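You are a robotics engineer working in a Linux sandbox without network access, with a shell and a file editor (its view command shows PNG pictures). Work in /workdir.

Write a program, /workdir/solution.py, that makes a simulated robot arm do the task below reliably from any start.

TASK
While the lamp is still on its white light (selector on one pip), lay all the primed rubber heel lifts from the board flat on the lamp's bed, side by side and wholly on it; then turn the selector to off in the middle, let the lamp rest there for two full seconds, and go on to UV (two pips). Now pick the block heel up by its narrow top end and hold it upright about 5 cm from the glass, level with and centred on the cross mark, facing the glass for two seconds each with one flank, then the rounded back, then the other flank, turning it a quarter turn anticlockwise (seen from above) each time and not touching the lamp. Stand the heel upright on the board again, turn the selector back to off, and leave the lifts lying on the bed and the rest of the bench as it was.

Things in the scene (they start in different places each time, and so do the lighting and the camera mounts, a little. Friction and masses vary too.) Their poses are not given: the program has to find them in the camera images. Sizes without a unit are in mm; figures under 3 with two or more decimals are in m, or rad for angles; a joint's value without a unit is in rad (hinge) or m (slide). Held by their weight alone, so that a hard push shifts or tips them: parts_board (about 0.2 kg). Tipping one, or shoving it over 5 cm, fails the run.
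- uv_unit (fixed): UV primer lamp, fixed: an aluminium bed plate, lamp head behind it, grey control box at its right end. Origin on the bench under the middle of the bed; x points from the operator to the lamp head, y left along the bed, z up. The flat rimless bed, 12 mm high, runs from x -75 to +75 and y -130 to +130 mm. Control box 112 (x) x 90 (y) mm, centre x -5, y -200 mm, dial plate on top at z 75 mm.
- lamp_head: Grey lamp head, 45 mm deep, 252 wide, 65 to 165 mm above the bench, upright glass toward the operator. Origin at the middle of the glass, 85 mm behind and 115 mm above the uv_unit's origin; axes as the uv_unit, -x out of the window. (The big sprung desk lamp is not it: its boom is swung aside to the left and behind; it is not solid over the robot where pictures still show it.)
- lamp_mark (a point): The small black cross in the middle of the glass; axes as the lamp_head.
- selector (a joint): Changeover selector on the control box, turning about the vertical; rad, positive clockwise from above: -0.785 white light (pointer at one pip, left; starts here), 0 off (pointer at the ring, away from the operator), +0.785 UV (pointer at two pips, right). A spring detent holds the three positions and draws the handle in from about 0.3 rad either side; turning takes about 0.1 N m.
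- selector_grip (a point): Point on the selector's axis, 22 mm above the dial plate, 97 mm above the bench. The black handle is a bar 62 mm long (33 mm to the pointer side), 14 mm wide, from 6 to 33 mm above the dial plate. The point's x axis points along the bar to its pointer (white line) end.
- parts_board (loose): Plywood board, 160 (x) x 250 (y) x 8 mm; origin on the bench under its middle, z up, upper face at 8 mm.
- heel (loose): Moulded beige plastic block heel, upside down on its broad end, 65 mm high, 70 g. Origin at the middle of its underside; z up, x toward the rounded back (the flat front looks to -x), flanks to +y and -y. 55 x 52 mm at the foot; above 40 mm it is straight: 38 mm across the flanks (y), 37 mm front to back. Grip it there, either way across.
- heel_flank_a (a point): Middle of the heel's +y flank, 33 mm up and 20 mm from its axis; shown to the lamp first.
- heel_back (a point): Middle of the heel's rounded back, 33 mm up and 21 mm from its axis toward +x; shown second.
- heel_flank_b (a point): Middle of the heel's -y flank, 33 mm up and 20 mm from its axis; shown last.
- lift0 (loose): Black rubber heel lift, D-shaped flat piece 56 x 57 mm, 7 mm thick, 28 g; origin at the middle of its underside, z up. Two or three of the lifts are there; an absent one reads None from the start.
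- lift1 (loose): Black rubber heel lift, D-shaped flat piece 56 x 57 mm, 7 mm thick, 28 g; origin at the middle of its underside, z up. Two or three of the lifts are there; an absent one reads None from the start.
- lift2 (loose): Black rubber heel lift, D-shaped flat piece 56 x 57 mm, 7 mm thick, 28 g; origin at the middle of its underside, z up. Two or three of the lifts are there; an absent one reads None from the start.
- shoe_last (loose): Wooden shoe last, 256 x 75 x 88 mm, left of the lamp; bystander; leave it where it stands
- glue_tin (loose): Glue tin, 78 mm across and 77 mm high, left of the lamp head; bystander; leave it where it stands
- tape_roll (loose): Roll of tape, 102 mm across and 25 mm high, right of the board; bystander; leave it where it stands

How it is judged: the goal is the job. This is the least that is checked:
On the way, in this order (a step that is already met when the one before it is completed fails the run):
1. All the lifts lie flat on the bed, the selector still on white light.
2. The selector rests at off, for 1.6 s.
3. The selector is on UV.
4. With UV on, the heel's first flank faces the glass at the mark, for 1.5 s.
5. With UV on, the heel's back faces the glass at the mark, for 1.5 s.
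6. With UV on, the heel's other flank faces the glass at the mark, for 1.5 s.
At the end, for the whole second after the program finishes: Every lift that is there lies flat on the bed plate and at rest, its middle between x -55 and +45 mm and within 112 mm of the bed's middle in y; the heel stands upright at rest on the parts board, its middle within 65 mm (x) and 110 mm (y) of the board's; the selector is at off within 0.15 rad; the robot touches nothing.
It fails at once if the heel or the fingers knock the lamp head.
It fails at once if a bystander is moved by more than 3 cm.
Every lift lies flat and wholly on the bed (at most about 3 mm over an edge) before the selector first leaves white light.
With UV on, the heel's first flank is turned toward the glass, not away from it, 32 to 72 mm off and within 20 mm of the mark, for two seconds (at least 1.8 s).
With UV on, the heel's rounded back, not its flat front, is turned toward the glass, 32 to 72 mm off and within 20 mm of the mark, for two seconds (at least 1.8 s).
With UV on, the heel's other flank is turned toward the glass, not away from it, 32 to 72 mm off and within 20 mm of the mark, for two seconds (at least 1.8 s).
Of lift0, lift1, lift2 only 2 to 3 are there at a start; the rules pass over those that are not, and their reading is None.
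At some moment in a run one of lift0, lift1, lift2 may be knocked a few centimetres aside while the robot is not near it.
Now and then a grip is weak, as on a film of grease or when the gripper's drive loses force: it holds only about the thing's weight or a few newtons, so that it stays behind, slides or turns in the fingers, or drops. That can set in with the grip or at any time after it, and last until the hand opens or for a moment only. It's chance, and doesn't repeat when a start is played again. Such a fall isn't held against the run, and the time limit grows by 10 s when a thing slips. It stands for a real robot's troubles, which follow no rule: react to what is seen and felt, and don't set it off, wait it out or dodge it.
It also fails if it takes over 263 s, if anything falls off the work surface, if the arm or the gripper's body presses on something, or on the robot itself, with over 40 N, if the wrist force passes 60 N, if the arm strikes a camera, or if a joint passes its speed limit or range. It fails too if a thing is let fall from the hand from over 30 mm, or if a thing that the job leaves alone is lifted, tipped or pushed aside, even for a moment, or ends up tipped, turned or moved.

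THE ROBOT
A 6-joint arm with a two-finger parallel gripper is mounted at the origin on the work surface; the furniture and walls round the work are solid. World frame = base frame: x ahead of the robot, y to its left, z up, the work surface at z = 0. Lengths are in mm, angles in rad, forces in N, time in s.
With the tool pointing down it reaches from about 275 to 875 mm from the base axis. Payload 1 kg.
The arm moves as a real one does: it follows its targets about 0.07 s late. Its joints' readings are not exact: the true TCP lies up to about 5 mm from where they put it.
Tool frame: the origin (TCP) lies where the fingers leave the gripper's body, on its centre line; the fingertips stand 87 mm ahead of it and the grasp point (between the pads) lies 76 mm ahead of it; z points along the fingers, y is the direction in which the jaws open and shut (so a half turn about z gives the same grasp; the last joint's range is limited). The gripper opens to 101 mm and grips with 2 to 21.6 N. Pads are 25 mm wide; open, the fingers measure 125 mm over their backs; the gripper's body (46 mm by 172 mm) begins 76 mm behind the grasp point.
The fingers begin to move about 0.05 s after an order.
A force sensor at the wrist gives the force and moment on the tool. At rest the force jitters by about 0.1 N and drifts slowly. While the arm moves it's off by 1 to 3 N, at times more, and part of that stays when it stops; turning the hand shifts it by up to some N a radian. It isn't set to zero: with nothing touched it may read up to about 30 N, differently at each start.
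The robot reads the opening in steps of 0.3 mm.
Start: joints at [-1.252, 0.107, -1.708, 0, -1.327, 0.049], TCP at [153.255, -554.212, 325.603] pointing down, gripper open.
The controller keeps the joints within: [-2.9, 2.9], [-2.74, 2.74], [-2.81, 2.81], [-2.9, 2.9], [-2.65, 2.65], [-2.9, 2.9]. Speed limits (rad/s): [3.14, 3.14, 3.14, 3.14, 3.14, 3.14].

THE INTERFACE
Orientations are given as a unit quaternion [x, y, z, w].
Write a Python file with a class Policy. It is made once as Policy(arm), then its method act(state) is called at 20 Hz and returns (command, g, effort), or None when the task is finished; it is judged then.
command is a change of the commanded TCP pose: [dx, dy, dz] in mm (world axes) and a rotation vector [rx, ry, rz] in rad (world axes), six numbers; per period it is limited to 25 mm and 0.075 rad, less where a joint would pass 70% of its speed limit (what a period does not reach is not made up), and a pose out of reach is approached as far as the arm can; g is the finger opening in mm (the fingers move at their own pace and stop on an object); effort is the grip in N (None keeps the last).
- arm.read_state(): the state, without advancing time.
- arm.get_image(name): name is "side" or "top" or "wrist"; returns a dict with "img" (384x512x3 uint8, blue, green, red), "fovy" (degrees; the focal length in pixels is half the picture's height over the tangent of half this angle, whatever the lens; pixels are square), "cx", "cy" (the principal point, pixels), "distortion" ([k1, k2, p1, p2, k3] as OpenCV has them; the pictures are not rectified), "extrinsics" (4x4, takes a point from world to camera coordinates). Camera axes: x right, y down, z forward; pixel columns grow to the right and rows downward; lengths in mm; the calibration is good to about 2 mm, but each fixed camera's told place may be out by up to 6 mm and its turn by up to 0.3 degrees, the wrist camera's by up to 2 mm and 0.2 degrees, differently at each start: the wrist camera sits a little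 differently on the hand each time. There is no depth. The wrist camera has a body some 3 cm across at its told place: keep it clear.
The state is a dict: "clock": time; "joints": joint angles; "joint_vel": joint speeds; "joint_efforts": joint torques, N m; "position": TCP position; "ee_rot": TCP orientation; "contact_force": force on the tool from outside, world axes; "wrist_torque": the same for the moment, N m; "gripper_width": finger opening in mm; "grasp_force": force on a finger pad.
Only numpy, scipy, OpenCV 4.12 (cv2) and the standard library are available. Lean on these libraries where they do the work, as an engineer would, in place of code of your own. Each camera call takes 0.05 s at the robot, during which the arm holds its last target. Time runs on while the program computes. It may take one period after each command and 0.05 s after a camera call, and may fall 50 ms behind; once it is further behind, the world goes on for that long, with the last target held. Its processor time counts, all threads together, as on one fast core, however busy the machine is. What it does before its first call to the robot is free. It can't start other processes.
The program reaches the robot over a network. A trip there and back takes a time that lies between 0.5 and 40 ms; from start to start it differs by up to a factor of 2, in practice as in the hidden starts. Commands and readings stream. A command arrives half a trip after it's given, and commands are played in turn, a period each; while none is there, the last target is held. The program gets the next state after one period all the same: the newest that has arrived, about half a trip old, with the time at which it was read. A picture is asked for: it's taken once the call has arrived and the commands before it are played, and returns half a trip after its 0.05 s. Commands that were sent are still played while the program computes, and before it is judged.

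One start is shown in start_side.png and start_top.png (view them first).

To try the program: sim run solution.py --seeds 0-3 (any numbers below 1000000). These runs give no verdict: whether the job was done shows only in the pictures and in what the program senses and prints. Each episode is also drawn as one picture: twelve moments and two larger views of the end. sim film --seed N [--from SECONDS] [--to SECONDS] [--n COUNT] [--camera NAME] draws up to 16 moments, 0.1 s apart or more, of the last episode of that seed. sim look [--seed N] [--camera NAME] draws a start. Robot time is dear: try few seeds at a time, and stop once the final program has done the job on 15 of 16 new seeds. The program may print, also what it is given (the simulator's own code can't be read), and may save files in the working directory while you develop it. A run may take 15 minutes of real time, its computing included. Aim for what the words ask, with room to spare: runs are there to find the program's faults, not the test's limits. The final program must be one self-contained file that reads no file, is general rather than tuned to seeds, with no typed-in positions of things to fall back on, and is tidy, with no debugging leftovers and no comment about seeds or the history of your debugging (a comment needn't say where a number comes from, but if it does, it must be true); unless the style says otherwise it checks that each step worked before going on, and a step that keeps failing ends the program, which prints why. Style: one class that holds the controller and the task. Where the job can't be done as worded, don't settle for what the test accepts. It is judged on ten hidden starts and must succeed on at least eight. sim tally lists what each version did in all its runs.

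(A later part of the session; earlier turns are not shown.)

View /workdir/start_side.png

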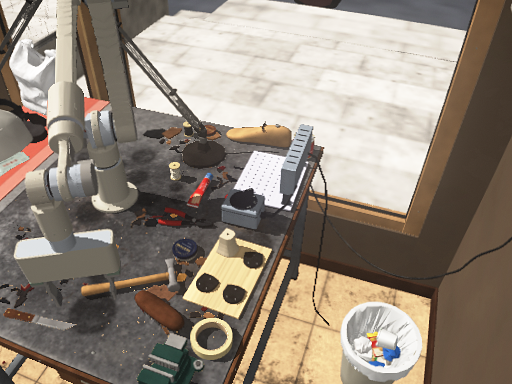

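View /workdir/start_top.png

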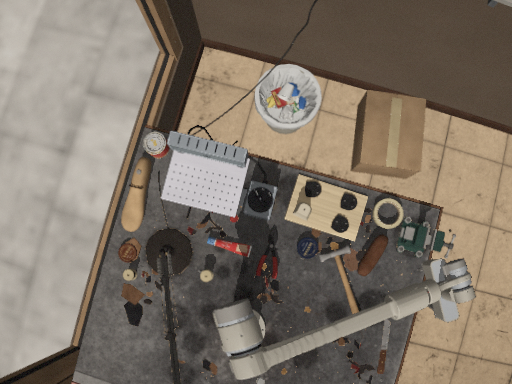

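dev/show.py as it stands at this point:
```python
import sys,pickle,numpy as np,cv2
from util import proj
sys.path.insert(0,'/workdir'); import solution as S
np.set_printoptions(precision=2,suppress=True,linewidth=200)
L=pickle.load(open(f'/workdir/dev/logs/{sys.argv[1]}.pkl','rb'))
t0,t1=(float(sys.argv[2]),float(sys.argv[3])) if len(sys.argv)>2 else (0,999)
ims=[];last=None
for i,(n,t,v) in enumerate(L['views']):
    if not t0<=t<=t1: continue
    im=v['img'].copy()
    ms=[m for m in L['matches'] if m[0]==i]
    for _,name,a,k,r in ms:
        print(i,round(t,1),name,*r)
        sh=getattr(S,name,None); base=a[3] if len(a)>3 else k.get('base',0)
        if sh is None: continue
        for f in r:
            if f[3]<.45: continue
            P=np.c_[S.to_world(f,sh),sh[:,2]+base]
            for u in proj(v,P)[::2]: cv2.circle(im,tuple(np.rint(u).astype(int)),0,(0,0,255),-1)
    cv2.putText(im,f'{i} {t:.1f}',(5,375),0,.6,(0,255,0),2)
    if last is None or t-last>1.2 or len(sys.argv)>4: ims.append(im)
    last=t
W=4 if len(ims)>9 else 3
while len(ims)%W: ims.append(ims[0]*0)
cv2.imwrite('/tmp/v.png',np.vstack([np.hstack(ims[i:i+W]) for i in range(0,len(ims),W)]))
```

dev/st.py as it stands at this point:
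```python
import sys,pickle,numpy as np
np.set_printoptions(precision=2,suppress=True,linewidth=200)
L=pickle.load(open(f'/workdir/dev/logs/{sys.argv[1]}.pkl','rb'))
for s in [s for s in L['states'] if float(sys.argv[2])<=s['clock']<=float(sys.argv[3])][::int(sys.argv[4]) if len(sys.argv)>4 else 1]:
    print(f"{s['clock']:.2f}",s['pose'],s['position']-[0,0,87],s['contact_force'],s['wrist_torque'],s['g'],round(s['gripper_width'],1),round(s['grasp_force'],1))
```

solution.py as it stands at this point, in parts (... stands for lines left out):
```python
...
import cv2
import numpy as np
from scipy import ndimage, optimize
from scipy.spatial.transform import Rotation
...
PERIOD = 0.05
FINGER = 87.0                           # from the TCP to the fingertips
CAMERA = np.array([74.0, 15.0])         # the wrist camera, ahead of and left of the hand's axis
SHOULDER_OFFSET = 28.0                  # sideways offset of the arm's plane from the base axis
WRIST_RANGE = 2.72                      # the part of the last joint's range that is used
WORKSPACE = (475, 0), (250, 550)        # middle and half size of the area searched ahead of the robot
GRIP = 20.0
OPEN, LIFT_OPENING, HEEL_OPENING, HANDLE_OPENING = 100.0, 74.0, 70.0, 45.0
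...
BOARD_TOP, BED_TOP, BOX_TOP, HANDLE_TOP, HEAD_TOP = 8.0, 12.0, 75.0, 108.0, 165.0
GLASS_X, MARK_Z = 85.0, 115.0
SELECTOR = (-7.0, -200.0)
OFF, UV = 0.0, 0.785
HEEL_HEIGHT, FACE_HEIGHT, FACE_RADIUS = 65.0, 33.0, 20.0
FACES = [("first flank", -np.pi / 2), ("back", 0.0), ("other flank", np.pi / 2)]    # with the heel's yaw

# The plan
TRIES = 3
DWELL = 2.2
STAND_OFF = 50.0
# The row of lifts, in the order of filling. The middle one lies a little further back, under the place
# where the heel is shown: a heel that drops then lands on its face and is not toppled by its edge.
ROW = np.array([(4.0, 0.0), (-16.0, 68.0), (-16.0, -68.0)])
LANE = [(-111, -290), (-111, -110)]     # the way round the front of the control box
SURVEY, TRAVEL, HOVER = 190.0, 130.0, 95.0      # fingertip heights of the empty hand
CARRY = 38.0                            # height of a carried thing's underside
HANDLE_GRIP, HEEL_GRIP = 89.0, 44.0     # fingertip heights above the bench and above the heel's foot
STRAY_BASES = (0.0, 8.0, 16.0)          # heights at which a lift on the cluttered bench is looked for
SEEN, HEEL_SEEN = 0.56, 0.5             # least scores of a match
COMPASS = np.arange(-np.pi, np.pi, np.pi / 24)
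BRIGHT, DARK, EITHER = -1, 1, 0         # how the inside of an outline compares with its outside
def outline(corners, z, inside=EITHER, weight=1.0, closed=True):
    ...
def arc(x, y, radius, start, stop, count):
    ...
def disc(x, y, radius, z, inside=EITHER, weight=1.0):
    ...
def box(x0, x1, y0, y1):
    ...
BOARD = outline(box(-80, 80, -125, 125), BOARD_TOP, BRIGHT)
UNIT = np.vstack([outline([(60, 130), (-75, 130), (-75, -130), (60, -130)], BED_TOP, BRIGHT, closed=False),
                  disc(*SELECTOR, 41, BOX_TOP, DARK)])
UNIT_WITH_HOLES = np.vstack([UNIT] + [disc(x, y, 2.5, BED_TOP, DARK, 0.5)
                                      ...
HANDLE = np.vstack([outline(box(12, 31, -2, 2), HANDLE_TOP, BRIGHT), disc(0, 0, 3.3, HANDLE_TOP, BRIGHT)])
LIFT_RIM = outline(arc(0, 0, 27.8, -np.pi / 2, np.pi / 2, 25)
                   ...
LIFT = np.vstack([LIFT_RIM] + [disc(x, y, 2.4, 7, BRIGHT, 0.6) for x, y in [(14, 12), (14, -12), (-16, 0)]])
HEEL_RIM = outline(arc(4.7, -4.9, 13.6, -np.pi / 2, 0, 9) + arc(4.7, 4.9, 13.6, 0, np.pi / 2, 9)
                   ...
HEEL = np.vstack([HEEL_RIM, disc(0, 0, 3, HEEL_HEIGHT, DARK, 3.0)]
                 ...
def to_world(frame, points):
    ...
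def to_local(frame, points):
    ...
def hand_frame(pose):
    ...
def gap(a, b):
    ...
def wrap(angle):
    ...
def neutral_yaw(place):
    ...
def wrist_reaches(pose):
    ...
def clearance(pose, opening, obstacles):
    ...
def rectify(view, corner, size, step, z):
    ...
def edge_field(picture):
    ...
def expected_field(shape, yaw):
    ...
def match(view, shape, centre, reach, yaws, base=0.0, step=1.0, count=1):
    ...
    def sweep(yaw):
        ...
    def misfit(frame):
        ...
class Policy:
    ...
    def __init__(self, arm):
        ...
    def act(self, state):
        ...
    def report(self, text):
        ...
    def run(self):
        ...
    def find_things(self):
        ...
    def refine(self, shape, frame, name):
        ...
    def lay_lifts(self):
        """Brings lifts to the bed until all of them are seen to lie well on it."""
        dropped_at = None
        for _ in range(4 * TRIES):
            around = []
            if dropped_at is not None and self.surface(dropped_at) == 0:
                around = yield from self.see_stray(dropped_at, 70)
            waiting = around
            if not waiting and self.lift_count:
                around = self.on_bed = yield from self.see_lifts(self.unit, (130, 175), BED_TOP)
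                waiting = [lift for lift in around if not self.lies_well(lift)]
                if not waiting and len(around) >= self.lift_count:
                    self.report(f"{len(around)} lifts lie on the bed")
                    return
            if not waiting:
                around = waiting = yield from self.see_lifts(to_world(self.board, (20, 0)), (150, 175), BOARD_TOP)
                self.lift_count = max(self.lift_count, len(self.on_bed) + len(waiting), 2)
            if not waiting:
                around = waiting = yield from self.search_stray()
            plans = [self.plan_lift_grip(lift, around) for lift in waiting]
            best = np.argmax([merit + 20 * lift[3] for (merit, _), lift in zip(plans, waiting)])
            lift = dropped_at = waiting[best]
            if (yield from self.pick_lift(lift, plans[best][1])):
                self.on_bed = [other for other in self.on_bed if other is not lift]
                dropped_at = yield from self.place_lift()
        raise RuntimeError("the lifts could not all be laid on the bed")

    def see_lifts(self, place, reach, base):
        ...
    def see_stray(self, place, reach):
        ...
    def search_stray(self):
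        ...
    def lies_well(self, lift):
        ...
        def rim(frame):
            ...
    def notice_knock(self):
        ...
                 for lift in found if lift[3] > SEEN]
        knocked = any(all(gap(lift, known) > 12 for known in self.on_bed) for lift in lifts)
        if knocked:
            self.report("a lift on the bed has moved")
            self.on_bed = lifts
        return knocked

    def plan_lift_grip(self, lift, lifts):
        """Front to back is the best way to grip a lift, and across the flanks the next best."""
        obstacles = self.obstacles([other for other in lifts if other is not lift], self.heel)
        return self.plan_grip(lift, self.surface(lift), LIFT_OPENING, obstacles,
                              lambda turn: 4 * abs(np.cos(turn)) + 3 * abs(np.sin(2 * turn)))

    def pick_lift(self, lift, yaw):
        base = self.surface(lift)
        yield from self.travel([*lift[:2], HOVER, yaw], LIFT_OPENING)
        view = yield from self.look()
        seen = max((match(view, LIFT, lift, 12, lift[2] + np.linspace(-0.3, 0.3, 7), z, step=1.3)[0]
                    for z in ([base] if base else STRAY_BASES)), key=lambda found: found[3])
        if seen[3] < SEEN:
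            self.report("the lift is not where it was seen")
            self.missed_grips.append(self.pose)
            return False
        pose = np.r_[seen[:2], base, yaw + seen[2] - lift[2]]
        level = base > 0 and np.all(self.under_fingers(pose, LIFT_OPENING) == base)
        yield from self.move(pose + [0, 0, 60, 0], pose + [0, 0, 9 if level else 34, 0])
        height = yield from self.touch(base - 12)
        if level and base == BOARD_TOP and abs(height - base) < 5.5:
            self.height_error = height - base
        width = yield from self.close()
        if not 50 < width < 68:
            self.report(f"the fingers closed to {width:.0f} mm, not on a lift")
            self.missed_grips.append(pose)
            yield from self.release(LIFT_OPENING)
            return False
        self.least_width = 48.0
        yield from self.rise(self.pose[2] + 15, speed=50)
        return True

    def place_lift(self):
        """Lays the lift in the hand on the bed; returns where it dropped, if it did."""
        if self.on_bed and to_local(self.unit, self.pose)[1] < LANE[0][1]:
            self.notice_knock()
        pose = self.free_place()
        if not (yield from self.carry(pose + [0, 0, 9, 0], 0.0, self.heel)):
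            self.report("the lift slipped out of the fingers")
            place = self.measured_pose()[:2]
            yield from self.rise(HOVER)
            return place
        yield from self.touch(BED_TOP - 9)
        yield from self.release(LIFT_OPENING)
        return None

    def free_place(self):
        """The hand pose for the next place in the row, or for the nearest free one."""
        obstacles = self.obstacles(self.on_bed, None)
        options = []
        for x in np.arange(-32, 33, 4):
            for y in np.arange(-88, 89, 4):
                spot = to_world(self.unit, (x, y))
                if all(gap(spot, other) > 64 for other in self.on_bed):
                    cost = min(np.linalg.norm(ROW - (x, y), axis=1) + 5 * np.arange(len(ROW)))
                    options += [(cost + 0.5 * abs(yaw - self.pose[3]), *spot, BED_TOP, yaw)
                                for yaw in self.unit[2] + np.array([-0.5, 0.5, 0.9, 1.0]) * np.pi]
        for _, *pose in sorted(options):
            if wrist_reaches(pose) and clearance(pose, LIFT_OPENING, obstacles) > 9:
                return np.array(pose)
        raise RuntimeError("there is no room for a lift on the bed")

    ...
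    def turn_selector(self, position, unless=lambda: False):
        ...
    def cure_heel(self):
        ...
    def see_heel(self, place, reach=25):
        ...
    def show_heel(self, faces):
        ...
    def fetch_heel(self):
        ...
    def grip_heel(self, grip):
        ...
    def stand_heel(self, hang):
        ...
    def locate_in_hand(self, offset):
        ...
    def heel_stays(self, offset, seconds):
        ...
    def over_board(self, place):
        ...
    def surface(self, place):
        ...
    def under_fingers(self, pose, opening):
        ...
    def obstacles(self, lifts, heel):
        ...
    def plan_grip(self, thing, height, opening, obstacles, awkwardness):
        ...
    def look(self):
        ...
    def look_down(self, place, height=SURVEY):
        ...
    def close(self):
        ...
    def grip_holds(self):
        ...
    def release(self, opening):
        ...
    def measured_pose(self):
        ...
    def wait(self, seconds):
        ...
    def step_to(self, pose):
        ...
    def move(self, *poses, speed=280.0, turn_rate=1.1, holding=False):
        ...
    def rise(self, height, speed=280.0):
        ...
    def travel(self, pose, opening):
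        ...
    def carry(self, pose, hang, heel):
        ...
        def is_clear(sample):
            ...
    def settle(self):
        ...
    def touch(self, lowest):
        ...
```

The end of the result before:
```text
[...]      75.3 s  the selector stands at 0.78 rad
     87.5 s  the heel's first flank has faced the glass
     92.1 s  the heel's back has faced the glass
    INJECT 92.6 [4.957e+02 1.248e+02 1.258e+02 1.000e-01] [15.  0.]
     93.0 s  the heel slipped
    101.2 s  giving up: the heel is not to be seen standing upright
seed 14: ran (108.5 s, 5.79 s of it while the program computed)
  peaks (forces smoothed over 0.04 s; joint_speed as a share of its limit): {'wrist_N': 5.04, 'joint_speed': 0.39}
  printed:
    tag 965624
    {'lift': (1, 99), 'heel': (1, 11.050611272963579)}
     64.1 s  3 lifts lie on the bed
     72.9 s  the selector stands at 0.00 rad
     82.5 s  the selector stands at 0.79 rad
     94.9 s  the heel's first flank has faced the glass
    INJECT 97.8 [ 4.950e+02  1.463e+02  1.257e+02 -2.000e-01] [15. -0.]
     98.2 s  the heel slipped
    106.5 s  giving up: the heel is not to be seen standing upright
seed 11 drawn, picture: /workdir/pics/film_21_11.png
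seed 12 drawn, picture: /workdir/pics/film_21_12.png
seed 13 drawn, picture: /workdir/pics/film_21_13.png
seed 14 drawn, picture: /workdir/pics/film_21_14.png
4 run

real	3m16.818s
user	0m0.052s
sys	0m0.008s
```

```bash
cd /workdir/dev; python3 show.py 794014 8 66 | cut -c1-170; cp /tmp/v.png /tmp/v2.png; python3 st.py 794014 14 17.5 2;  python3 show.py 625163 40 60 | cut -c1-170; cd ..; sim film --seed 14 --from 97.7 --to 99.2 --n 16 --camera wrist;  sim film --seed 13 --from 92.5 --to 94 --n 16 --camera wrist
```

View /tmp/v2.png

```text
3 8.7 HEEL [ 348.04 -377.99    0.16    0.73]
3 8.7 HEEL [ 348.03 -377.94    0.17    0.74]
3 8.7 HEEL [ 348.24 -378.09    1.86    0.45]
3 8.7 HEEL [ 347.35 -378.08    3.24    0.35]
3 8.7 HEEL [ 347.59 -378.09    4.73    0.43]
4 10.3 HEEL [ 347.83 -377.13    0.15    0.84]
4 10.3 HEEL [ 347.84 -377.12    0.15    0.84]
4 10.3 HEEL [ 347.55 -376.92    1.71    0.5 ]
4 10.3 HEEL [ 347.49 -377.18    3.26    0.41]
4 10.3 HEEL [ 347.62 -377.45    4.87    0.5 ]
5 11.5 LIFT [ 460.14 -259.67   -2.08    0.9 ] [ 435.25 -396.38   -2.09    0.87] [ 378.89 -237.05   -1.63    0.91] [ 350.18 -376.93    0.22    0.46]
6 12.9 LIFT [ 380.19 -236.49   -1.64    0.88]
7 19.3 LIFT [370.49 146.43   2.97   0.45] [468.3  -31.47  -0.5    0.42] [394.94 -11.25  -0.53   0.4 ] [600.24 286.19   2.63   0.38]
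8 21.7 LIFT [ 460.13 -259.6    -2.08    0.9 ] [ 378.38 -235.59   -1.67    0.91] [ 350.36 -376.94    0.22    0.46] [ 425.02 -166.78    2.94    0.44]
9 23.1 LIFT [ 379.78 -234.99   -1.68    0.88]
10 37.5 LIFT [474.56 130.87   0.99   0.91] [370.68 146.07   2.95   0.45] [467.97 -31.49  -0.5    0.42] [394.81 -11.24  -0.53   0.4 ]
11 39.9 LIFT [ 460.12 -259.62   -2.08    0.9 ] [ 350.16 -377.1     0.21    0.47] [ 425.13 -166.83    2.95    0.44] [ 283.11 -467.4    -2.32    0.37]
12 41.4 LIFT [ 462.1  -259.92   -2.09    0.89]
13 45.1 LIFT [474.44 138.03   0.98   0.82] [365.48 152.74  -3.32   0.4 ] [356.53 113.86  -0.71   0.39]
14 54.9 LIFT [473.47 200.43   2.88   0.9 ] [474.56 130.86   0.99   0.9 ] [370.52 146.15   2.99   0.44] [468.72 -31.47  -0.5    0.42]
15 57.9 LIFT [ 350.06 -377.28    0.25    0.46] [ 425.03 -166.84    2.95    0.44] [ 285.14 -467.51   -0.58    0.41] [ 283.48 -305.51   -1.81    0.37]
16 59.4 LIFT [ 274.1  -222.66    1.1     0.44] [ 350.73 -378.33    0.05    0.43] [ 282.92 -303.56    0.23    0.37]
16 59.4 LIFT [ 274.24 -225.43    0.77    0.44] [ 350.32 -380.03   -1.86    0.47] [ 181.45 -292.6     1.36    0.4 ]
16 59.4 LIFT [ 348.71 -377.75   -1.84    0.45] [ 274.05 -226.57    0.72    0.41] [ 184.28 -291.93    1.41    0.42]
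17 60.9 LIFT [ 269.82 -239.11    0.08    0.38] [ 313.39 -115.21    2.28    0.39] [256.27 -59.55  -1.56   0.35]
17 60.9 LIFT [ 274.85 -229.72    0.71    0.36] [ 313.28 -116.27    2.29    0.38] [ 218.03 -167.2     2.8     0.36]
17 60.9 LIFT [ 273.36 -217.7    -0.11    0.41] [ 232.95 -119.25   -1.74    0.37] [ 220.15 -166.52    2.8     0.36]
18 62.2 LIFT [241.93  22.88   2.91   0.38] [207.29   3.01   0.85   0.42] [308.32 -97.02  -2.57   0.39]
18 62.2 LIFT [209.65   2.42   0.84   0.41] [239.64  13.99   0.68   0.39] [232.45 -35.95  -0.36   0.36]
18 62.2 LIFT [241.37  14.88   0.71   0.41] [209.66   1.57   2.57   0.39] [291.86  64.67  -1.53   0.36]
19 63.6 LIFT [261.64  67.35   1.45   0.48] [364.61 146.08  -3.11   0.37] [321.45  95.42   2.42   0.35]
19 63.6 LIFT [264.49  67.51  -0.19   0.49] [364.76 144.49  -3.17   0.41] [321.98  95.48   2.41   0.35]
19 63.6 LIFT [266.74  68.54  -0.2    0.5 ] [364.91 142.73  -3.28   0.43] [323.48  95.4   -2.07   0.32]
20 65.0 LIFT [476.27 201.44   2.88   0.59] [475.44 129.26   2.94   0.45] [366.84 147.82  -3.17   0.39]
20 65.0 LIFT [474.99 201.51   2.9    0.62] [367.84 149.39  -3.18   0.43] [475.37 131.6    1.03   0.42]
20 65.0 LIFT [473.59 201.79   2.88   0.63] [368.84 151.06  -3.25   0.45] [474.21 133.32   1.02   0.39]
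14.02 [ 380.19 -236.49   15.     -0.07] [ 380.5  -237.04   17.05] [ 2.27  5.7  -1.35] [-0.27  0.09  0.04] 74.0 73.9 0.0
14.12 [ 380.19 -236.49   14.     -0.07] [ 380.35 -236.94   15.91] [ 2.17  5.81 -1.4 ] [-0.27  0.11  0.01] 74.0 73.9 0.0
14.22 [ 380.19 -236.49   13.     -0.07] [ 380.35 -236.92   14.81] [ 2.57  5.77 -1.46] [-0.28  0.1   0.02] 74.0 73.9 0.0
14.32 [ 380.19 -236.49   12.     -0.07] [ 380.   -236.73   13.39] [ 1.44  5.6  -1.29] [-0.28  0.1   0.03] 74.0 73.9 0.0
14.42 [ 380.19 -236.49   11.     -0.07] [ 379.87 -236.67   12.18] [ 1.81  5.56 -1.59] [-0.27  0.1   0.02] 74.0 73.9 0.0
14.52 [ 380.19 -236.49   10.     -0.07] [ 379.84 -236.65   11.1 ] [ 1.77  5.75 -1.25] [-0.27  0.09  0.02] 74.0 73.9 0.0
14.62 [ 380.19 -236.49    9.     -0.07] [ 379.79 -236.6    10.02] [ 1.94  5.79 -1.26] [-0.28  0.1   0.02] 74.0 73.9 0.0
14.72 [ 380.19 -236.49    8.     -0.07] [ 379.77 -236.59    8.99] [ 1.92  6.02 -1.62] [-0.28  0.11  0.01] 74.0 73.9 0.0
14.82 [ 380.19 -236.49    7.     -0.07] [ 379.76 -236.58    7.98] [ 2.1   5.65 -1.42] [-0.27  0.1   0.03] 74.0 73.9 0.0
14.92 [ 380.19 -236.49    8.61   -0.07] [ 380.13 -236.7     7.81] [1.2  6.54 2.27] [-0.22  0.22 -0.  ] 74.0 73.9 2.0
15.02 [ 380.19 -236.49    8.61   -0.07] [ 380.13 -236.71    7.82] [1.34 6.43 1.54] [-0.19  0.26 -0.02] 74.0 73.9 1.6
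15.12 [ 380.19 -236.49    8.61   -0.07] [ 380.   -236.66    7.85] [ 1.98  5.98 -0.75] [-0.25  0.08  0.02] 74.0 73.9 0.4
15.22 [ 380.19 -236.49    8.61   -0.07] [ 379.98 -236.65    7.85] [ 2.2   5.75 -1.03] [-0.27  0.04  0.03] 74.0 73.9 0.2
15.32 [ 380.19 -236.49    8.61   -0.07] [ 379.85 -236.61    7.86] [ 2.28  5.61 -1.15] [-0.29  0.03  0.03] 74.0 73.9 0.2
15.42 [ 380.19 -236.49    8.61   -0.07] [ 379.57 -236.45    7.86] [ 1.92  6.04 -1.17] [-0.3   0.06  0.02] 0.0 73.9 0.4
15.52 [ 380.19 -236.49    8.61   -0.07] [ 379.41 -236.54    7.86] [ 1.83  5.38 -1.34] [-0.33  0.11  0.02] 0.0 68.2 0.1
15.62 [ 380.19 -236.49    8.61   -0.07] [ 379.36 -236.37    7.87] [ 1.89  5.83 -1.54] [-0.28  0.11  0.02] 0.0 55.4 20.5
15.72 [ 380.19 -236.49    8.61   -0.07] [ 379.33 -236.36    7.85] [ 2.12  5.61 -1.68] [-0.3   0.09  0.03] 0.0 55.4 19.9
15.82 [ 380.19 -236.49    8.61   -0.07] [ 379.29 -236.32    7.97] [ 1.56  5.89 -0.3 ] [-0.21  0.1   0.04] 0.0 55.4 15.0
15.92 [ 380.19 -236.49    9.23   -0.07] [ 379.32 -236.3     7.99] [ 1.79  5.86 -1.46] [-0.28  0.08  0.03] 0.0 56.0 1.1
16.02 [ 380.19 -236.49   11.72   -0.07] [ 379.19 -236.27    8.14] [ 2.01  5.7  -1.89] [-0.31  0.11  0.03] 0.0 56.0 0.9
16.12 [ 380.19 -236.49   16.08   -0.07] [ 378.83 -236.12    9.63] [ 1.81  5.5  -1.53] [-0.31  0.1   0.03] 0.0 56.0 0.9
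16.22 [ 380.19 -236.49   20.45   -0.07] [ 378.36 -235.85   13.14] [ 1.87  5.64 -1.09] [-0.28  0.12  0.02] 0.0 54.8 0.0
16.32 [ 380.19 -236.49   22.96   -0.07] [ 379.09 -236.15   18.37] [ 1.98  5.84 -0.99] [-0.27  0.1   0.03] 0.0 27.9 0.0
16.42 [ 380.19 -236.49   23.6    -0.07] [ 379.76 -236.51   22.26] [ 2.21  5.76 -1.72] [-0.28  0.09  0.03] 0.0 4.7 0.0
16.52 [ 380.19 -236.49   23.61   -0.07] [ 379.71 -236.53   23.34] [ 1.75  5.78 -1.67] [-0.28  0.1   0.03] 0.0 0.6 0.0
16.62 [ 380.19 -236.49   27.09   -0.07] [ 379.43 -236.38   23.13] [ 1.89  5.78 -1.75] [-0.29  0.1   0.04] 0.0 0.3 0.0
16.72 [ 380.19 -236.49   41.04   -0.07] [ 378.91 -236.11   24.21] [ 2.66  5.46 -2.11] [-0.3   0.1   0.02] 0.0 0.3 0.0
16.82 [ 380.19 -236.49   64.67   -0.07] [ 377.56 -235.35   32.84] [ 1.05  6.07 -2.29] [-0.26  0.11  0.02] 0.0 0.3 0.0
16.92 [ 380.19 -236.49   85.24   -0.07] [ 378.31 -235.72   54.68] [ 1.77  5.87 -0.96] [-0.28  0.11  0.02] 0.0 0.3 0.0
17.02 [ 380.19 -236.49   93.82   -0.07] [ 380.48 -236.92   80.07] [ 2.09  5.36 -0.15] [-0.29  0.1   0.01] 0.0 0.3 0.0
17.12 [ 380.19 -236.49   95.     -0.07] [ 381.43 -237.45   94.37] [ 1.98  5.6  -0.34] [-0.29  0.08  0.03] 0.0 0.3 0.0
17.22 [ 380.19 -236.49   95.87   -0.07] [ 379.92 -236.59   95.42] [ 1.77  6.   -1.6 ] [-0.28  0.11  0.02] 100.0 0.3 0.0
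17.32 [ 380.21 -236.08  103.33   -0.07] [ 379.29 -236.26   94.72] [ 1.78  5.94 -2.11] [-0.28  0.1   0.03] 100.0 6.3 0.0
17.42 [ 380.43 -230.56  118.63   -0.07] [ 378.06 -235.62   97.63] [ 1.19  5.53 -2.52] [-0.29  0.11  0.03] 100.0 19.4 0.0
11 41.8 LIFT [ 333.93 -340.99   -2.23    0.87] [ 279.43 -304.43    2.71    0.43] [ 325.87 -169.48   -2.43    0.41] [ 285.44 -469.63   -0.52    0.38]
12 43.2 LIFT [ 334.17 -340.35   -2.23    0.87]
13 46.9 LIFT [496.45 177.92   1.05   0.83] [582.66 272.44  -2.45   0.43] [384.55 143.83  -0.8    0.35]
14 56.5 LIFT [491.34 171.37   1.05   0.87] [450.97  63.74   2.92   0.88] [366.12 168.42   0.5    0.39] [381.16 142.83   2.9    0.37]
15 58.6 HANDLE [428.41 -63.6    0.56   0.84]
picture: /workdir/pics/part_2_14.png
picture: /workdir/pics/part_3_13.png
```

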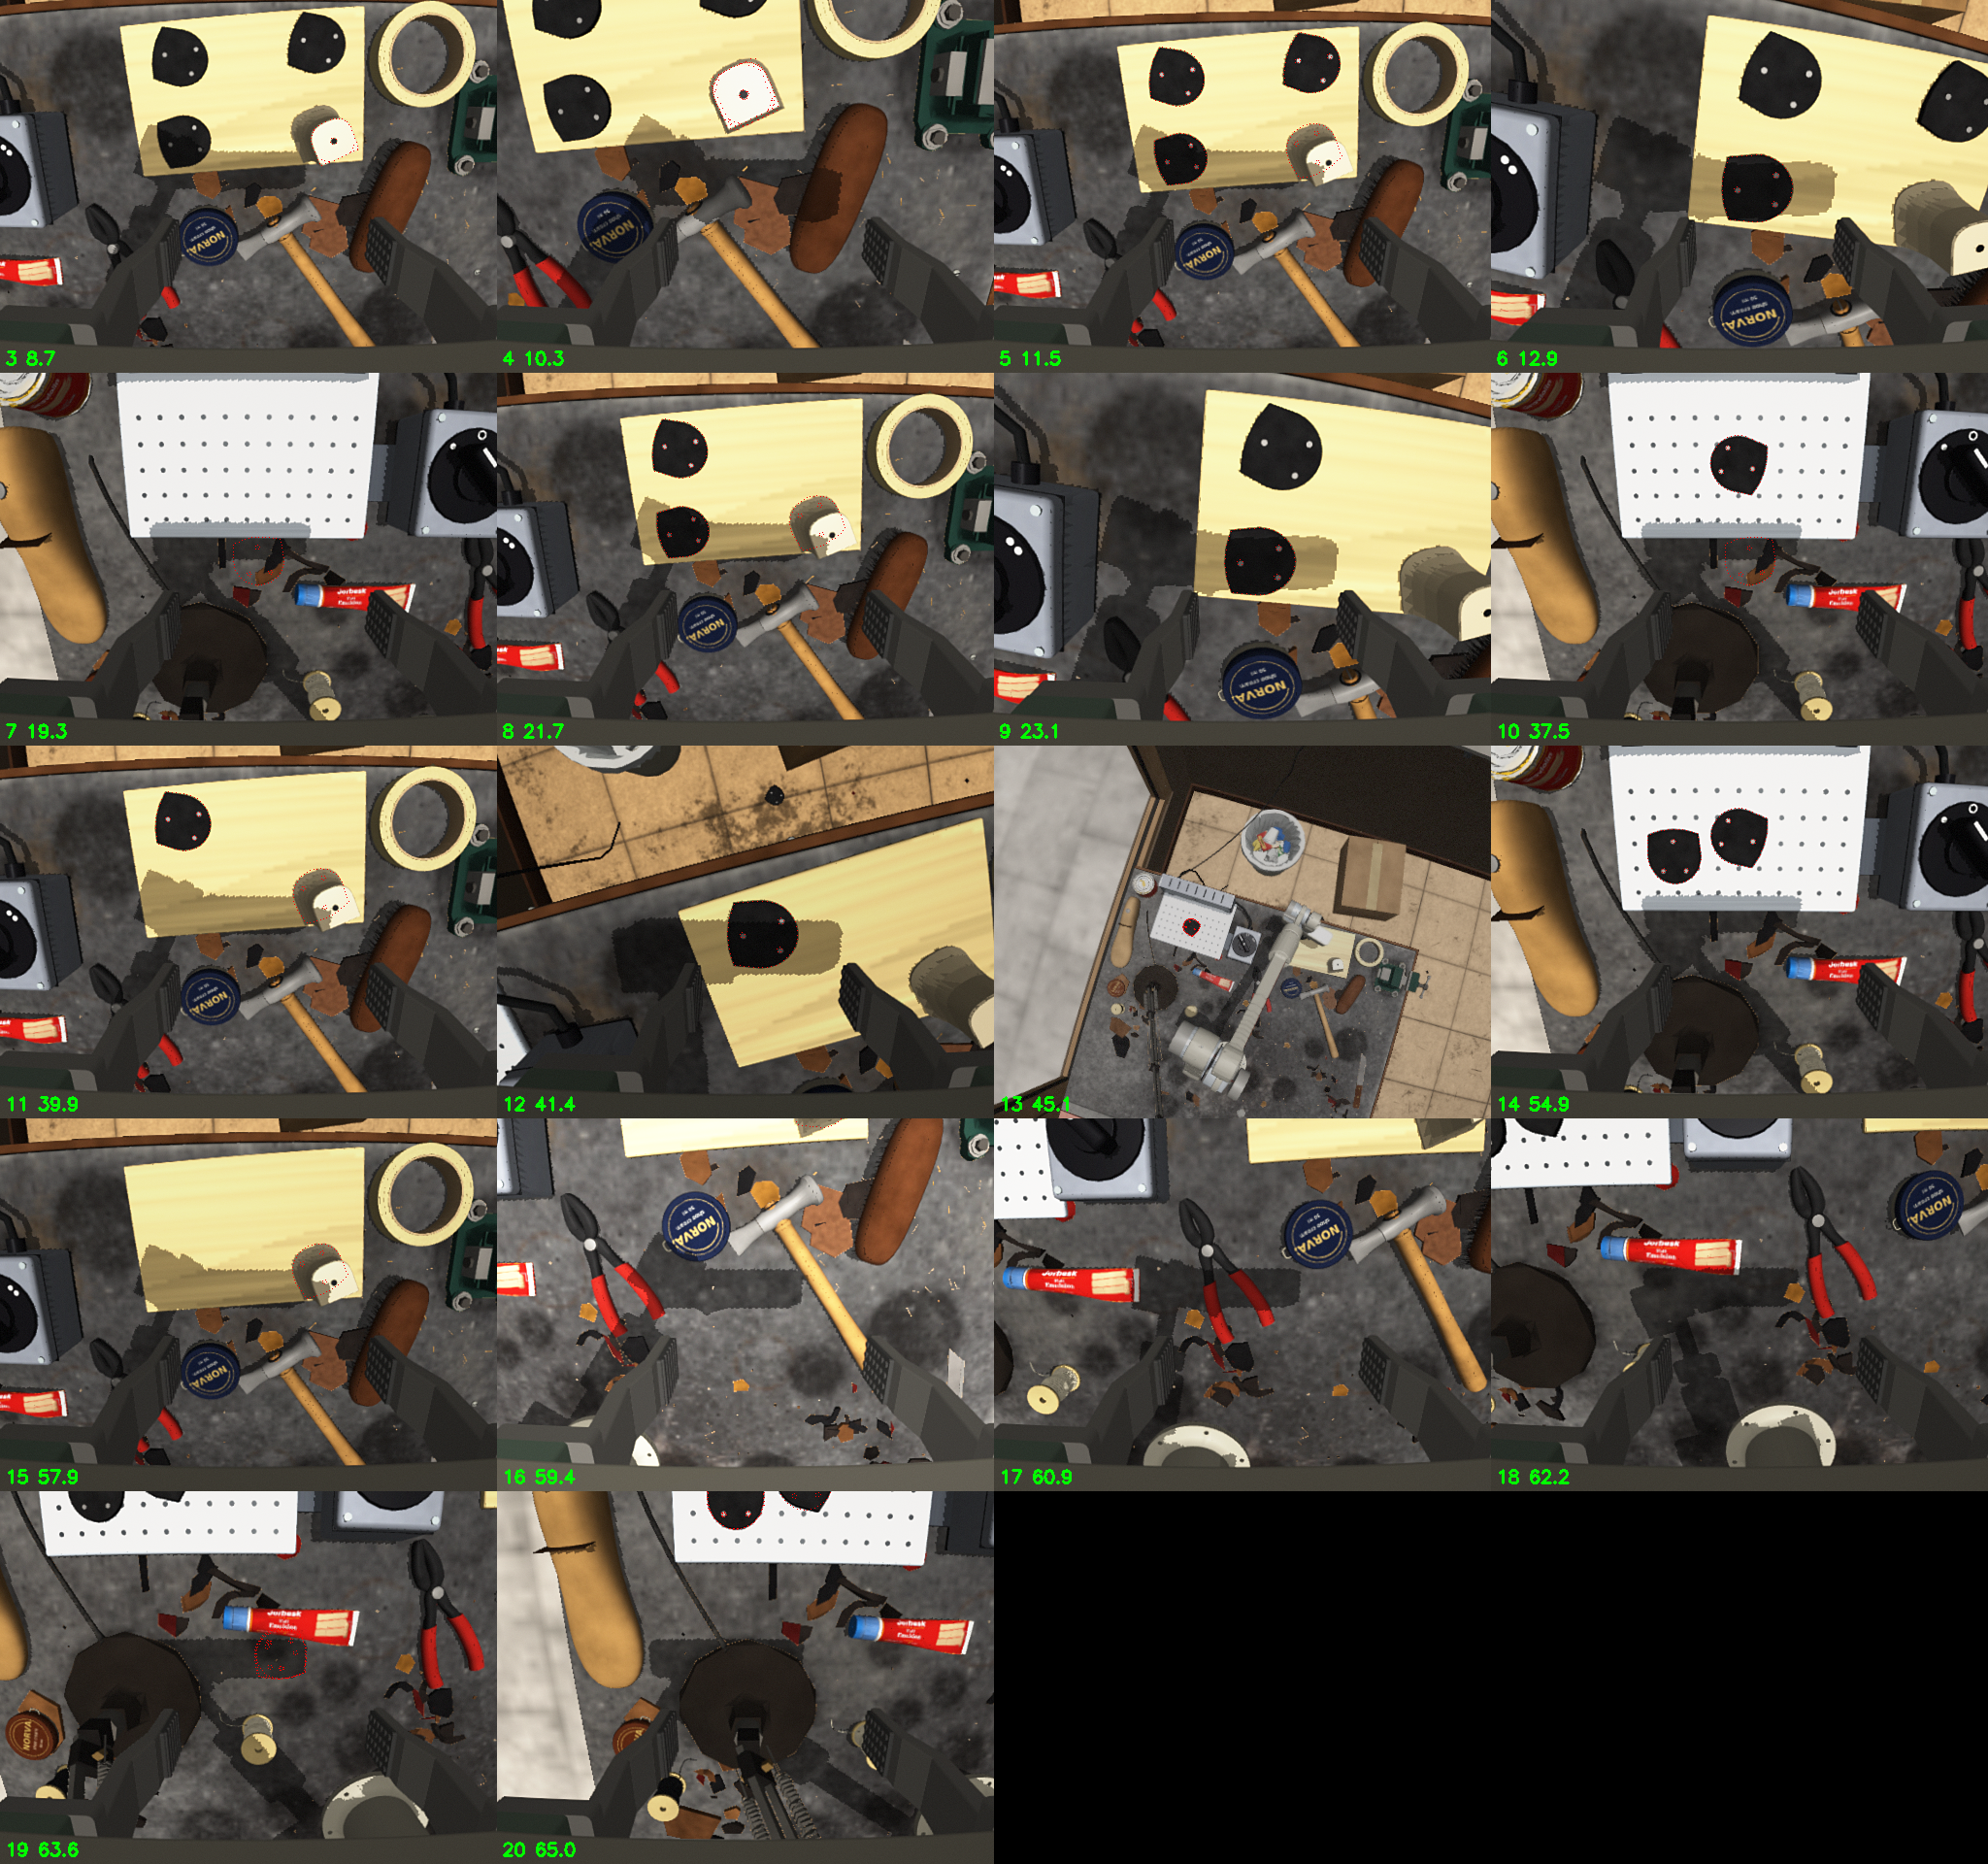

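```bash
cd /workdir; sim film --seed 12 --from 11.5 --to 21.5 --n 16 --camera side
```

View /workdir/pics/part_2_14.png

View /workdir/pics/part_4_12.png

```text
picture: /workdir/pics/part_4_12.png
```

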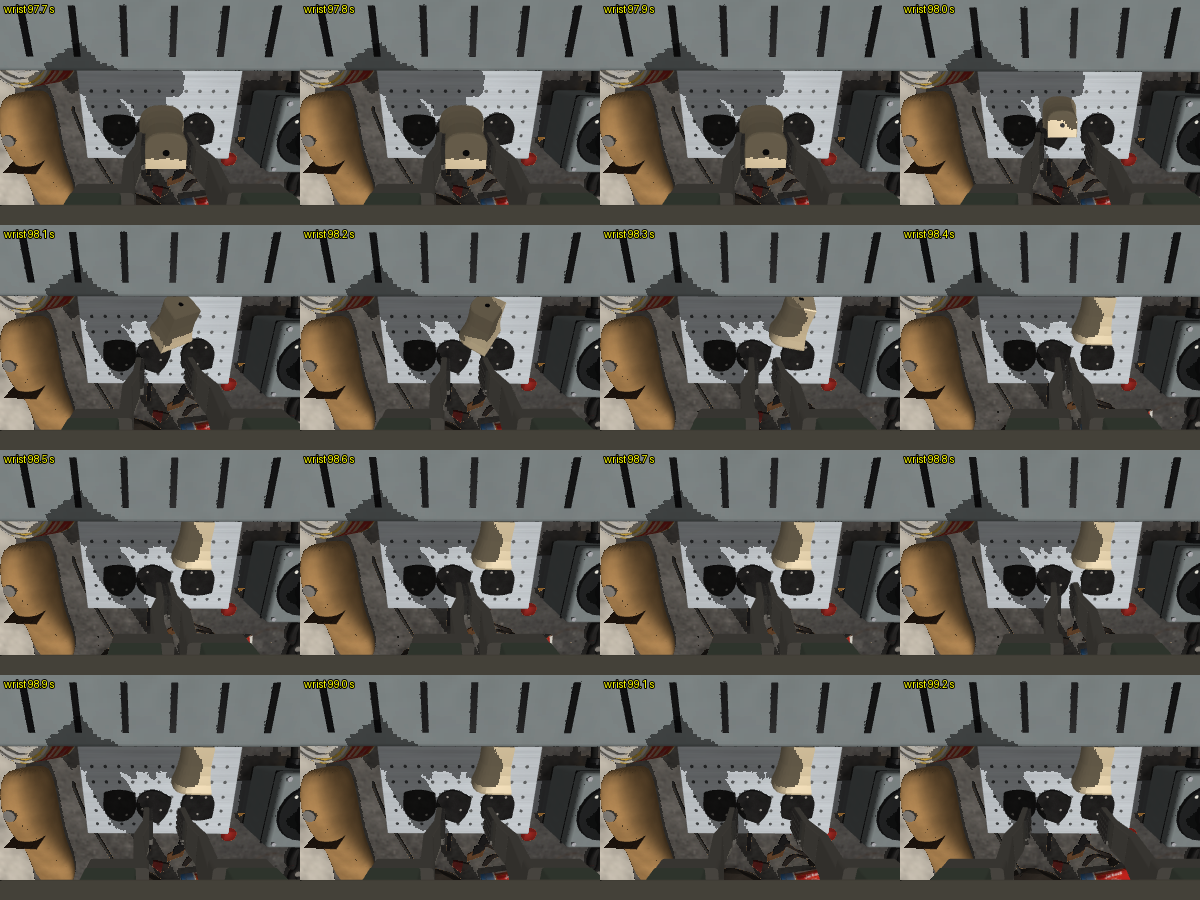

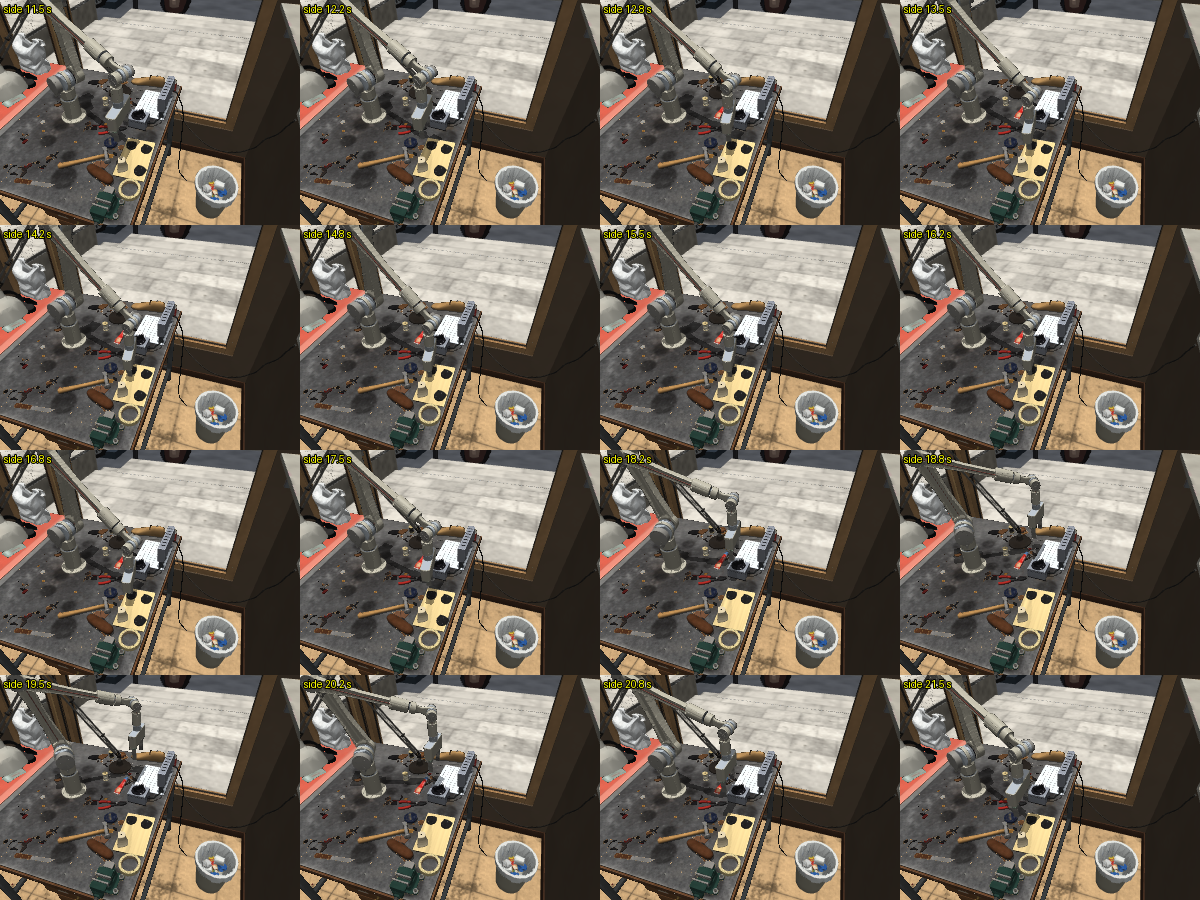

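```bash
cd /workdir; python3 - <<'E'
s=open('solution.py').read()
def rep(a,b):
    global s
    assert s.count(a)==1,(s.count(a),a); s=s.replace(a,b)
a=s.index('# The row of lifts, in'); b=s.index('LANE = ')
s=s[:a]+'''ROW_X, ROW_Y = -19.0, np.array([0.0, -68.0, 68.0])      # places on the bed; two lifts take the first two
'''+s[b:]
a=s.index('        """The hand pose for the next place'); b=s.index('        for _, *pose in sorted(options)')
s=s[:a]+'''        """The hand pose for the next place in the row, filled from the left, or for the nearest free one."""
        obstacles = self.obstacles(self.on_bed, None)
        options = []
        for x in ROW_X + np.arange(-15, 51, 5):
            for y in np.arange(-90, 91, 2):
                spot = to_world(self.unit, (x, y))
                if all(gap(spot, other) > 64 for other in self.on_bed):
                    cost = 2 * abs(x - ROW_X) + abs(ROW_Y[:self.lift_count] - y).min() - 0.02 * y
                    options += [(cost + abs(yaw - self.pose[3]), *spot, BED_TOP, yaw)
                                for yaw in self.unit[2] + np.array([-0.5, 0.5, 0.9]) * np.pi]
'''+s[b:]
rep('''            plans = [self.plan_lift_grip(lift, around) for lift in waiting]
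            best = np.argmax([merit + 20 * lift[3] for (merit, _), lift in zip(plans, waiting)])
            lift = dropped_at = waiting[best]
            if (yield from self.pick_lift(lift, plans[best][1])):
''','''            lift, yaw = self.choose_lift(waiting, around)
            dropped_at = lift
            if (yield from self.pick_lift(lift, yaw)):
''')
a=s.index('    def plan_lift_grip'); b=s.index('    def pick_lift')
s=s[:a]+'''    def choose_lift(self, waiting, around):
        """The lift to take next and the hand's yaw for it."""
        def awkwardness(turn):      # front to back is the best way to grip, across the flanks the next best
            return 4 * abs(np.cos(turn)) + 3 * abs(np.sin(2 * turn))

        options = []
        for lift in waiting:
            obstacles = self.obstacles([other for other in around if other is not lift], self.heel)
            merit, yaw = self.plan_grip(lift, self.surface(lift), LIFT_OPENING, obstacles, awkwardness)
            # One that is seen whole lies on top, and one at the back could be knocked off the bench.
            options.append((merit + 20 * lift[3] + 0.15 * to_local(self.unit, lift)[0], lift, yaw))
        return max(options, key=lambda option: option[0])[1:]

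'''+s[b:]
rep('''            yield from self.rise(HOVER)
''','''            yield from self.rise(max(self.pose[2], HOVER))
''')
s=s.replace('dropped_at','stray_at')
rep('''        stray_at = None
''','''        stray_at = None                 # where a lift was dropped or could not be picked up
''')
open('solution.py','w').write(s)
E
sed -n '/^class Policy/,/# ---- The selector/p' solution.py; awk 'length>120' solution.py; python3 -m pyflakes solution.py; time sim run solution.py --seeds 100-103
```

```text
class Policy:
    """The controller and the task, written as generators that yield one command a period."""

    def __init__(self, arm):
        self.arm = arm
        self.state = None
        self.pose = None                # the commanded hand pose
        self.opening = OPEN
        self.least_width = 0.0          # a narrower opening means that the thing in the hand has slipped
        self.height_error = 0.0         # height of the board as felt, less its true height
        self.unit = self.unit_from_top = self.board = self.heel = None
        self.lift_count = 0
        self.on_bed = []                # the lifts last seen on or at the bed
        self.missed_grips = []
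        self.heel_in_hand = None
        self.script = self.run()

    def act(self, state):
        self.state = state
        try:
            return next(self.script), self.opening, GRIP
        except StopIteration:
            self.report("finished")
        except RuntimeError as reason:
            self.report(f"giving up: {reason}")
        return None

    def report(self, text):
        print(f"{self.state['clock']:5.1f} s  {text}")

    # ---- The task

    def run(self):
        yield from self.find_things()
        yield from self.lay_lifts()
        if not (yield from self.turn_selector(OFF, unless=self.notice_knock)):
            yield from self.lay_lifts()
            yield from self.turn_selector(OFF)
        yield from self.wait(DWELL)
        yield from self.turn_selector(UV)
        yield from self.cure_heel()
        yield from self.turn_selector(OFF)
        yield from self.lay_lifts()     # only looks, unless a lift has been knocked meanwhile

    def find_things(self):
        self.pose = self.measured_pose()
        for _ in range(TRIES):
            view = self.arm.get_image("top")
            unit, board = (match(view, shape, *WORKSPACE, np.arange(-0.8, 0.8, 0.04), step=4)[0]
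                           for shape in (UNIT, BOARD))
            yield from self.wait(0.1)
            if min(unit[3], board[3]) > SEEN:
                break
        else:
            raise RuntimeError("the top camera does not show the lamp and the board")
        self.unit = self.unit_from_top = unit
        self.board = board
        self.unit = yield from self.refine(UNIT_WITH_HOLES, unit, "the lamp's bed")
        self.board = yield from self.refine(BOARD, board, "the board")
        self.heel = yield from self.see_heel(self.board, reach=130)

    def refine(self, shape, frame, name):
        for attempt in range(TRIES):
            view = yield from self.look_down(to_world(frame, (15, 30 * attempt)))
            found = match(view, shape, frame, 25, frame[2] + np.linspace(-0.06, 0.06, 7), step=1.3)[0]
            if found[3] > SEEN:
                return found
        raise RuntimeError(f"the wrist camera does not show {name}")

    # ---- The lifts

    def lay_lifts(self):
        """Brings lifts to the bed until all of them are seen to lie well on it."""
        stray_at = None                 # where a lift was dropped or could not be picked up
        for _ in range(4 * TRIES):
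            around = []
            if stray_at is not None and self.surface(stray_at) == 0:
                around = yield from self.see_stray(stray_at, 70)
            waiting = around
            if not waiting and self.lift_count:
                around = self.on_bed = yield from self.see_lifts(self.unit, (130, 175), BED_TOP)
                waiting = [lift for lift in around if not self.lies_well(lift)]
                if not waiting and len(around) >= self.lift_count:
                    self.report(f"{len(around)} lifts lie on the bed")
                    return
            if not waiting:
                around = waiting = yield from self.see_lifts(to_world(self.board, (20, 0)), (150, 175), BOARD_TOP)
                self.lift_count = max(self.lift_count, len(self.on_bed) + len(waiting), 2)
            if not waiting:
                around = waiting = yield from self.search_stray()
            lift, yaw = self.choose_lift(waiting, around)
            stray_at = lift
            if (yield from self.pick_lift(lift, yaw)):
                self.on_bed = [other for other in self.on_bed if other is not lift]
                stray_at = yield from self.place_lift()
        raise RuntimeError("the lifts could not all be laid on the bed")

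    def see_lifts(self, place, reach, base):
        view = yield from self.look_down(place)
        found = match(view, LIFT, place, reach, COMPASS[::2], base, step=1.5, count=4)
        return [lift for lift in found if lift[3] > SEEN]

    def see_stray(self, place, reach):
        """A list of the lift, if there is one, that lies on the bench near a place, perhaps leaning on a tool."""
        view = yield from self.look_down(place)
        found = [lift for base in STRAY_BASES for lift in match(view, LIFT, place, reach, COMPASS[::2], base, 1.8, 3)
                 if lift[3] > SEEN and self.surface(lift) == 0]
        return sorted(found, key=lambda lift: lift[3])[-1:]

    def search_stray(self):
        """Looks for a missing lift along the way from the board to the bed."""
        for place in to_world(self.unit, [(-90, -450), (-80, -320), (-110, -200), (-110, -80), (-100, 60)]):
            found = yield from self.see_stray(place, 100)
            if found:
                return found
        raise RuntimeError("a lift is missing")

    def lies_well(self, lift):
        """Whether a lift is wholly on the bed and does not overlap another."""
        def rim(frame):
            return cv2.convexHull(to_world(frame, LIFT_RIM).astype(np.float32))

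        x, y = to_local(self.unit, lift)
        overlaps = [cv2.intersectConvexConvex(rim(lift), rim(other))[0] for other in self.on_bed if other is not lift]
        return -42 < x < 38 and abs(y) < 97 and max(overlaps, default=0) < 20

    def notice_knock(self):
        """Whether the top camera shows a lift on the bed where none was laid; if so, notes the new places."""
        found = match(self.arm.get_image("top"), LIFT, self.unit_from_top, (120, 160), COMPASS[::3],
                      BED_TOP, step=2.5, count=3)
        lifts = [np.r_[to_world(self.unit, to_local(self.unit_from_top, lift)), lift[2:]]
                 for lift in found if lift[3] > SEEN]
        knocked = any(all(gap(lift, known) > 12 for known in self.on_bed) for lift in lifts)
        if knocked:
            self.report("a lift on the bed has moved")
            self.on_bed = lifts
        return knocked

    def choose_lift(self, waiting, around):
        """The lift to take next and the hand's yaw for it."""
        def awkwardness(turn):      # front to back is the best way to grip, across the flanks the next best
            return 4 * abs(np.cos(turn)) + 3 * abs(np.sin(2 * turn))

        options = []
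        for lift in waiting:
            obstacles = self.obstacles([other for other in around if other is not lift], self.heel)
            merit, yaw = self.plan_grip(lift, self.surface(lift), LIFT_OPENING, obstacles, awkwardness)
            # One that is seen whole lies on top, and one at the back could be knocked off the bench.
            options.append((merit + 20 * lift[3] + 0.15 * to_local(self.unit, lift)[0], lift, yaw))
        return max(options, key=lambda option: option[0])[1:]

    def pick_lift(self, lift, yaw):
        base = self.surface(lift)
        yield from self.travel([*lift[:2], HOVER, yaw], LIFT_OPENING)
        view = yield from self.look()
        seen = max((match(view, LIFT, lift, 12, lift[2] + np.linspace(-0.3, 0.3, 7), z, step=1.3)[0]
                    for z in ([base] if base else STRAY_BASES)), key=lambda found: found[3])
        if seen[3] < SEEN:
            self.report("the lift is not where it was seen")
            self.missed_grips.append(self.pose)
            return False
        pose = np.r_[seen[:2], base, yaw + seen[2] - lift[2]]
        level = base > 0 and np.all(self.under_fingers(pose, LIFT_OPENING) == base)
        yield from self.move(pose + [0, 0, 60, 0], pose + [0, 0, 9 if level else 34, 0])
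        height = yield from self.touch(base - 12)
        if level and base == BOARD_TOP and abs(height - base) < 5.5:
            self.height_error = height - base
        width = yield from self.close()
        if not 50 < width < 68:
            self.report(f"the fingers closed to {width:.0f} mm, not on a lift")
            self.missed_grips.append(pose)
            yield from self.release(LIFT_OPENING)
            return False
        self.least_width = 48.0
        yield from self.rise(self.pose[2] + 15, speed=50)
        return True

    def place_lift(self):
        """Lays the lift in the hand on the bed; returns where it dropped, if it did."""
        if self.on_bed and to_local(self.unit, self.pose)[1] < LANE[0][1]:
            self.notice_knock()
        pose = self.free_place()
        if not (yield from self.carry(pose + [0, 0, 9, 0], 0.0, self.heel)):
            self.report("the lift slipped out of the fingers")
            place = self.measured_pose()[:2]
            yield from self.rise(max(self.pose[2], HOVER))
            return place
        yield from self.touch(BED_TOP - 9)
        yield from self.release(LIFT_OPENING)
        return None

    def free_place(self):
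        """The hand pose for the next place in the row, filled from the left, or for the nearest free one."""
        obstacles = self.obstacles(self.on_bed, None)
        options = []
        for x in ROW_X + np.arange(-15, 51, 5):
            for y in np.arange(-90, 91, 2):
                spot = to_world(self.unit, (x, y))
                if all(gap(spot, other) > 64 for other in self.on_bed):
                    cost = 2 * abs(x - ROW_X) + abs(ROW_Y[:self.lift_count] - y).min() - 0.02 * y
                    options += [(cost + abs(yaw - self.pose[3]), *spot, BED_TOP, yaw)
                                for yaw in self.unit[2] + np.array([-0.5, 0.5, 0.9]) * np.pi]
        for _, *pose in sorted(options):
            if wrist_reaches(pose) and clearance(pose, LIFT_OPENING, obstacles) > 9:
                return np.array(pose)
        raise RuntimeError("there is no room for a lift on the bed")

    # ---- The selector
seed 100: ran (107.72 s, 3.61 s of it while the program computed)
  peaks (forces smoothed over 0.04 s; joint_speed as a share of its limit): {'wrist_N': 5.33, 'joint_speed': 0.41}
  printed:
     45.0 s  2 lifts lie on the bed
     53.6 s  the selector stands at 0.01 rad
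     63.2 s  the selector stands at 0.78 rad
     76.7 s  the heel's first flank has faced the glass
     81.4 s  the heel's back has faced the glass
     86.1 s  the heel's other flank has faced the glass
     96.1 s  the heel stands on the board
    104.8 s  the selector stands at -0.00 rad
    106.2 s  2 lifts lie on the bed
    106.2 s  finished
seed 101: ran (118.78 s, 4.19 s of it while the program computed)
  peaks (forces smoothed over 0.04 s; joint_speed as a share of its limit): {'wrist_N': 6.37, 'joint_speed': 0.38}
  printed:
     34.1 s  a lift on the bed has moved
     57.7 s  2 lifts lie on the bed
     66.0 s  the selector stands at 0.00 rad
     75.1 s  the selector stands at 0.78 rad
     88.1 s  the heel's first flank has faced the glass
     92.7 s  the heel's back has faced the glass
     97.4 s  the heel's other flank has faced the glass
    107.1 s  the heel stands on the board
    115.4 s  the selector stands at -0.01 rad
    117.3 s  2 lifts lie on the bed
    117.3 s  finished
seed 102: ran (124.91 s, 4.13 s of it while the program computed)
  peaks (forces smoothed over 0.04 s; joint_speed as a share of its limit): {'wrist_N': 5.91, 'joint_speed': 0.42}
  printed:
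     63.3 s  3 lifts lie on the bed
     72.0 s  the selector stands at -0.00 rad
     81.6 s  the selector stands at 0.79 rad
     94.2 s  the heel's first flank has faced the glass
     98.8 s  the heel's back has faced the glass
    103.4 s  the heel's other flank has faced the glass
    113.1 s  the heel stands on the board
    121.5 s  the selector stands at -0.00 rad
    123.4 s  3 lifts lie on the bed
    123.4 s  finished
seed 103: ran (103.76 s, 3.42 s of it while the program computed)
  peaks (forces smoothed over 0.04 s; joint_speed as a share of its limit): {'wrist_N': 5.69, 'joint_speed': 0.4}
  printed:
     33.2 s  a lift on the bed has moved
     42.7 s  2 lifts lie on the bed
     51.0 s  the selector stands at 0.00 rad
     60.2 s  the selector stands at 0.78 rad
     72.6 s  the heel's first flank has faced the glass
     77.3 s  the heel's back has faced the glass
     82.0 s  the heel's other flank has faced the glass
     92.0 s  the heel stands on the board
    100.7 s  the selector stands at -0.00 rad
    102.2 s  2 lifts lie on the bed
    102.2 s  finished
seed 100 drawn, picture: /workdir/pics/film_25_100.png
seed 101 drawn, picture: /workdir/pics/film_25_101.png
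seed 102 drawn, picture: /workdir/pics/film_25_102.png
seed 103 drawn, picture: /workdir/pics/film_25_103.png
4 run

real	3m35.156s
user	0m0.056s
sys	0m0.020s
```

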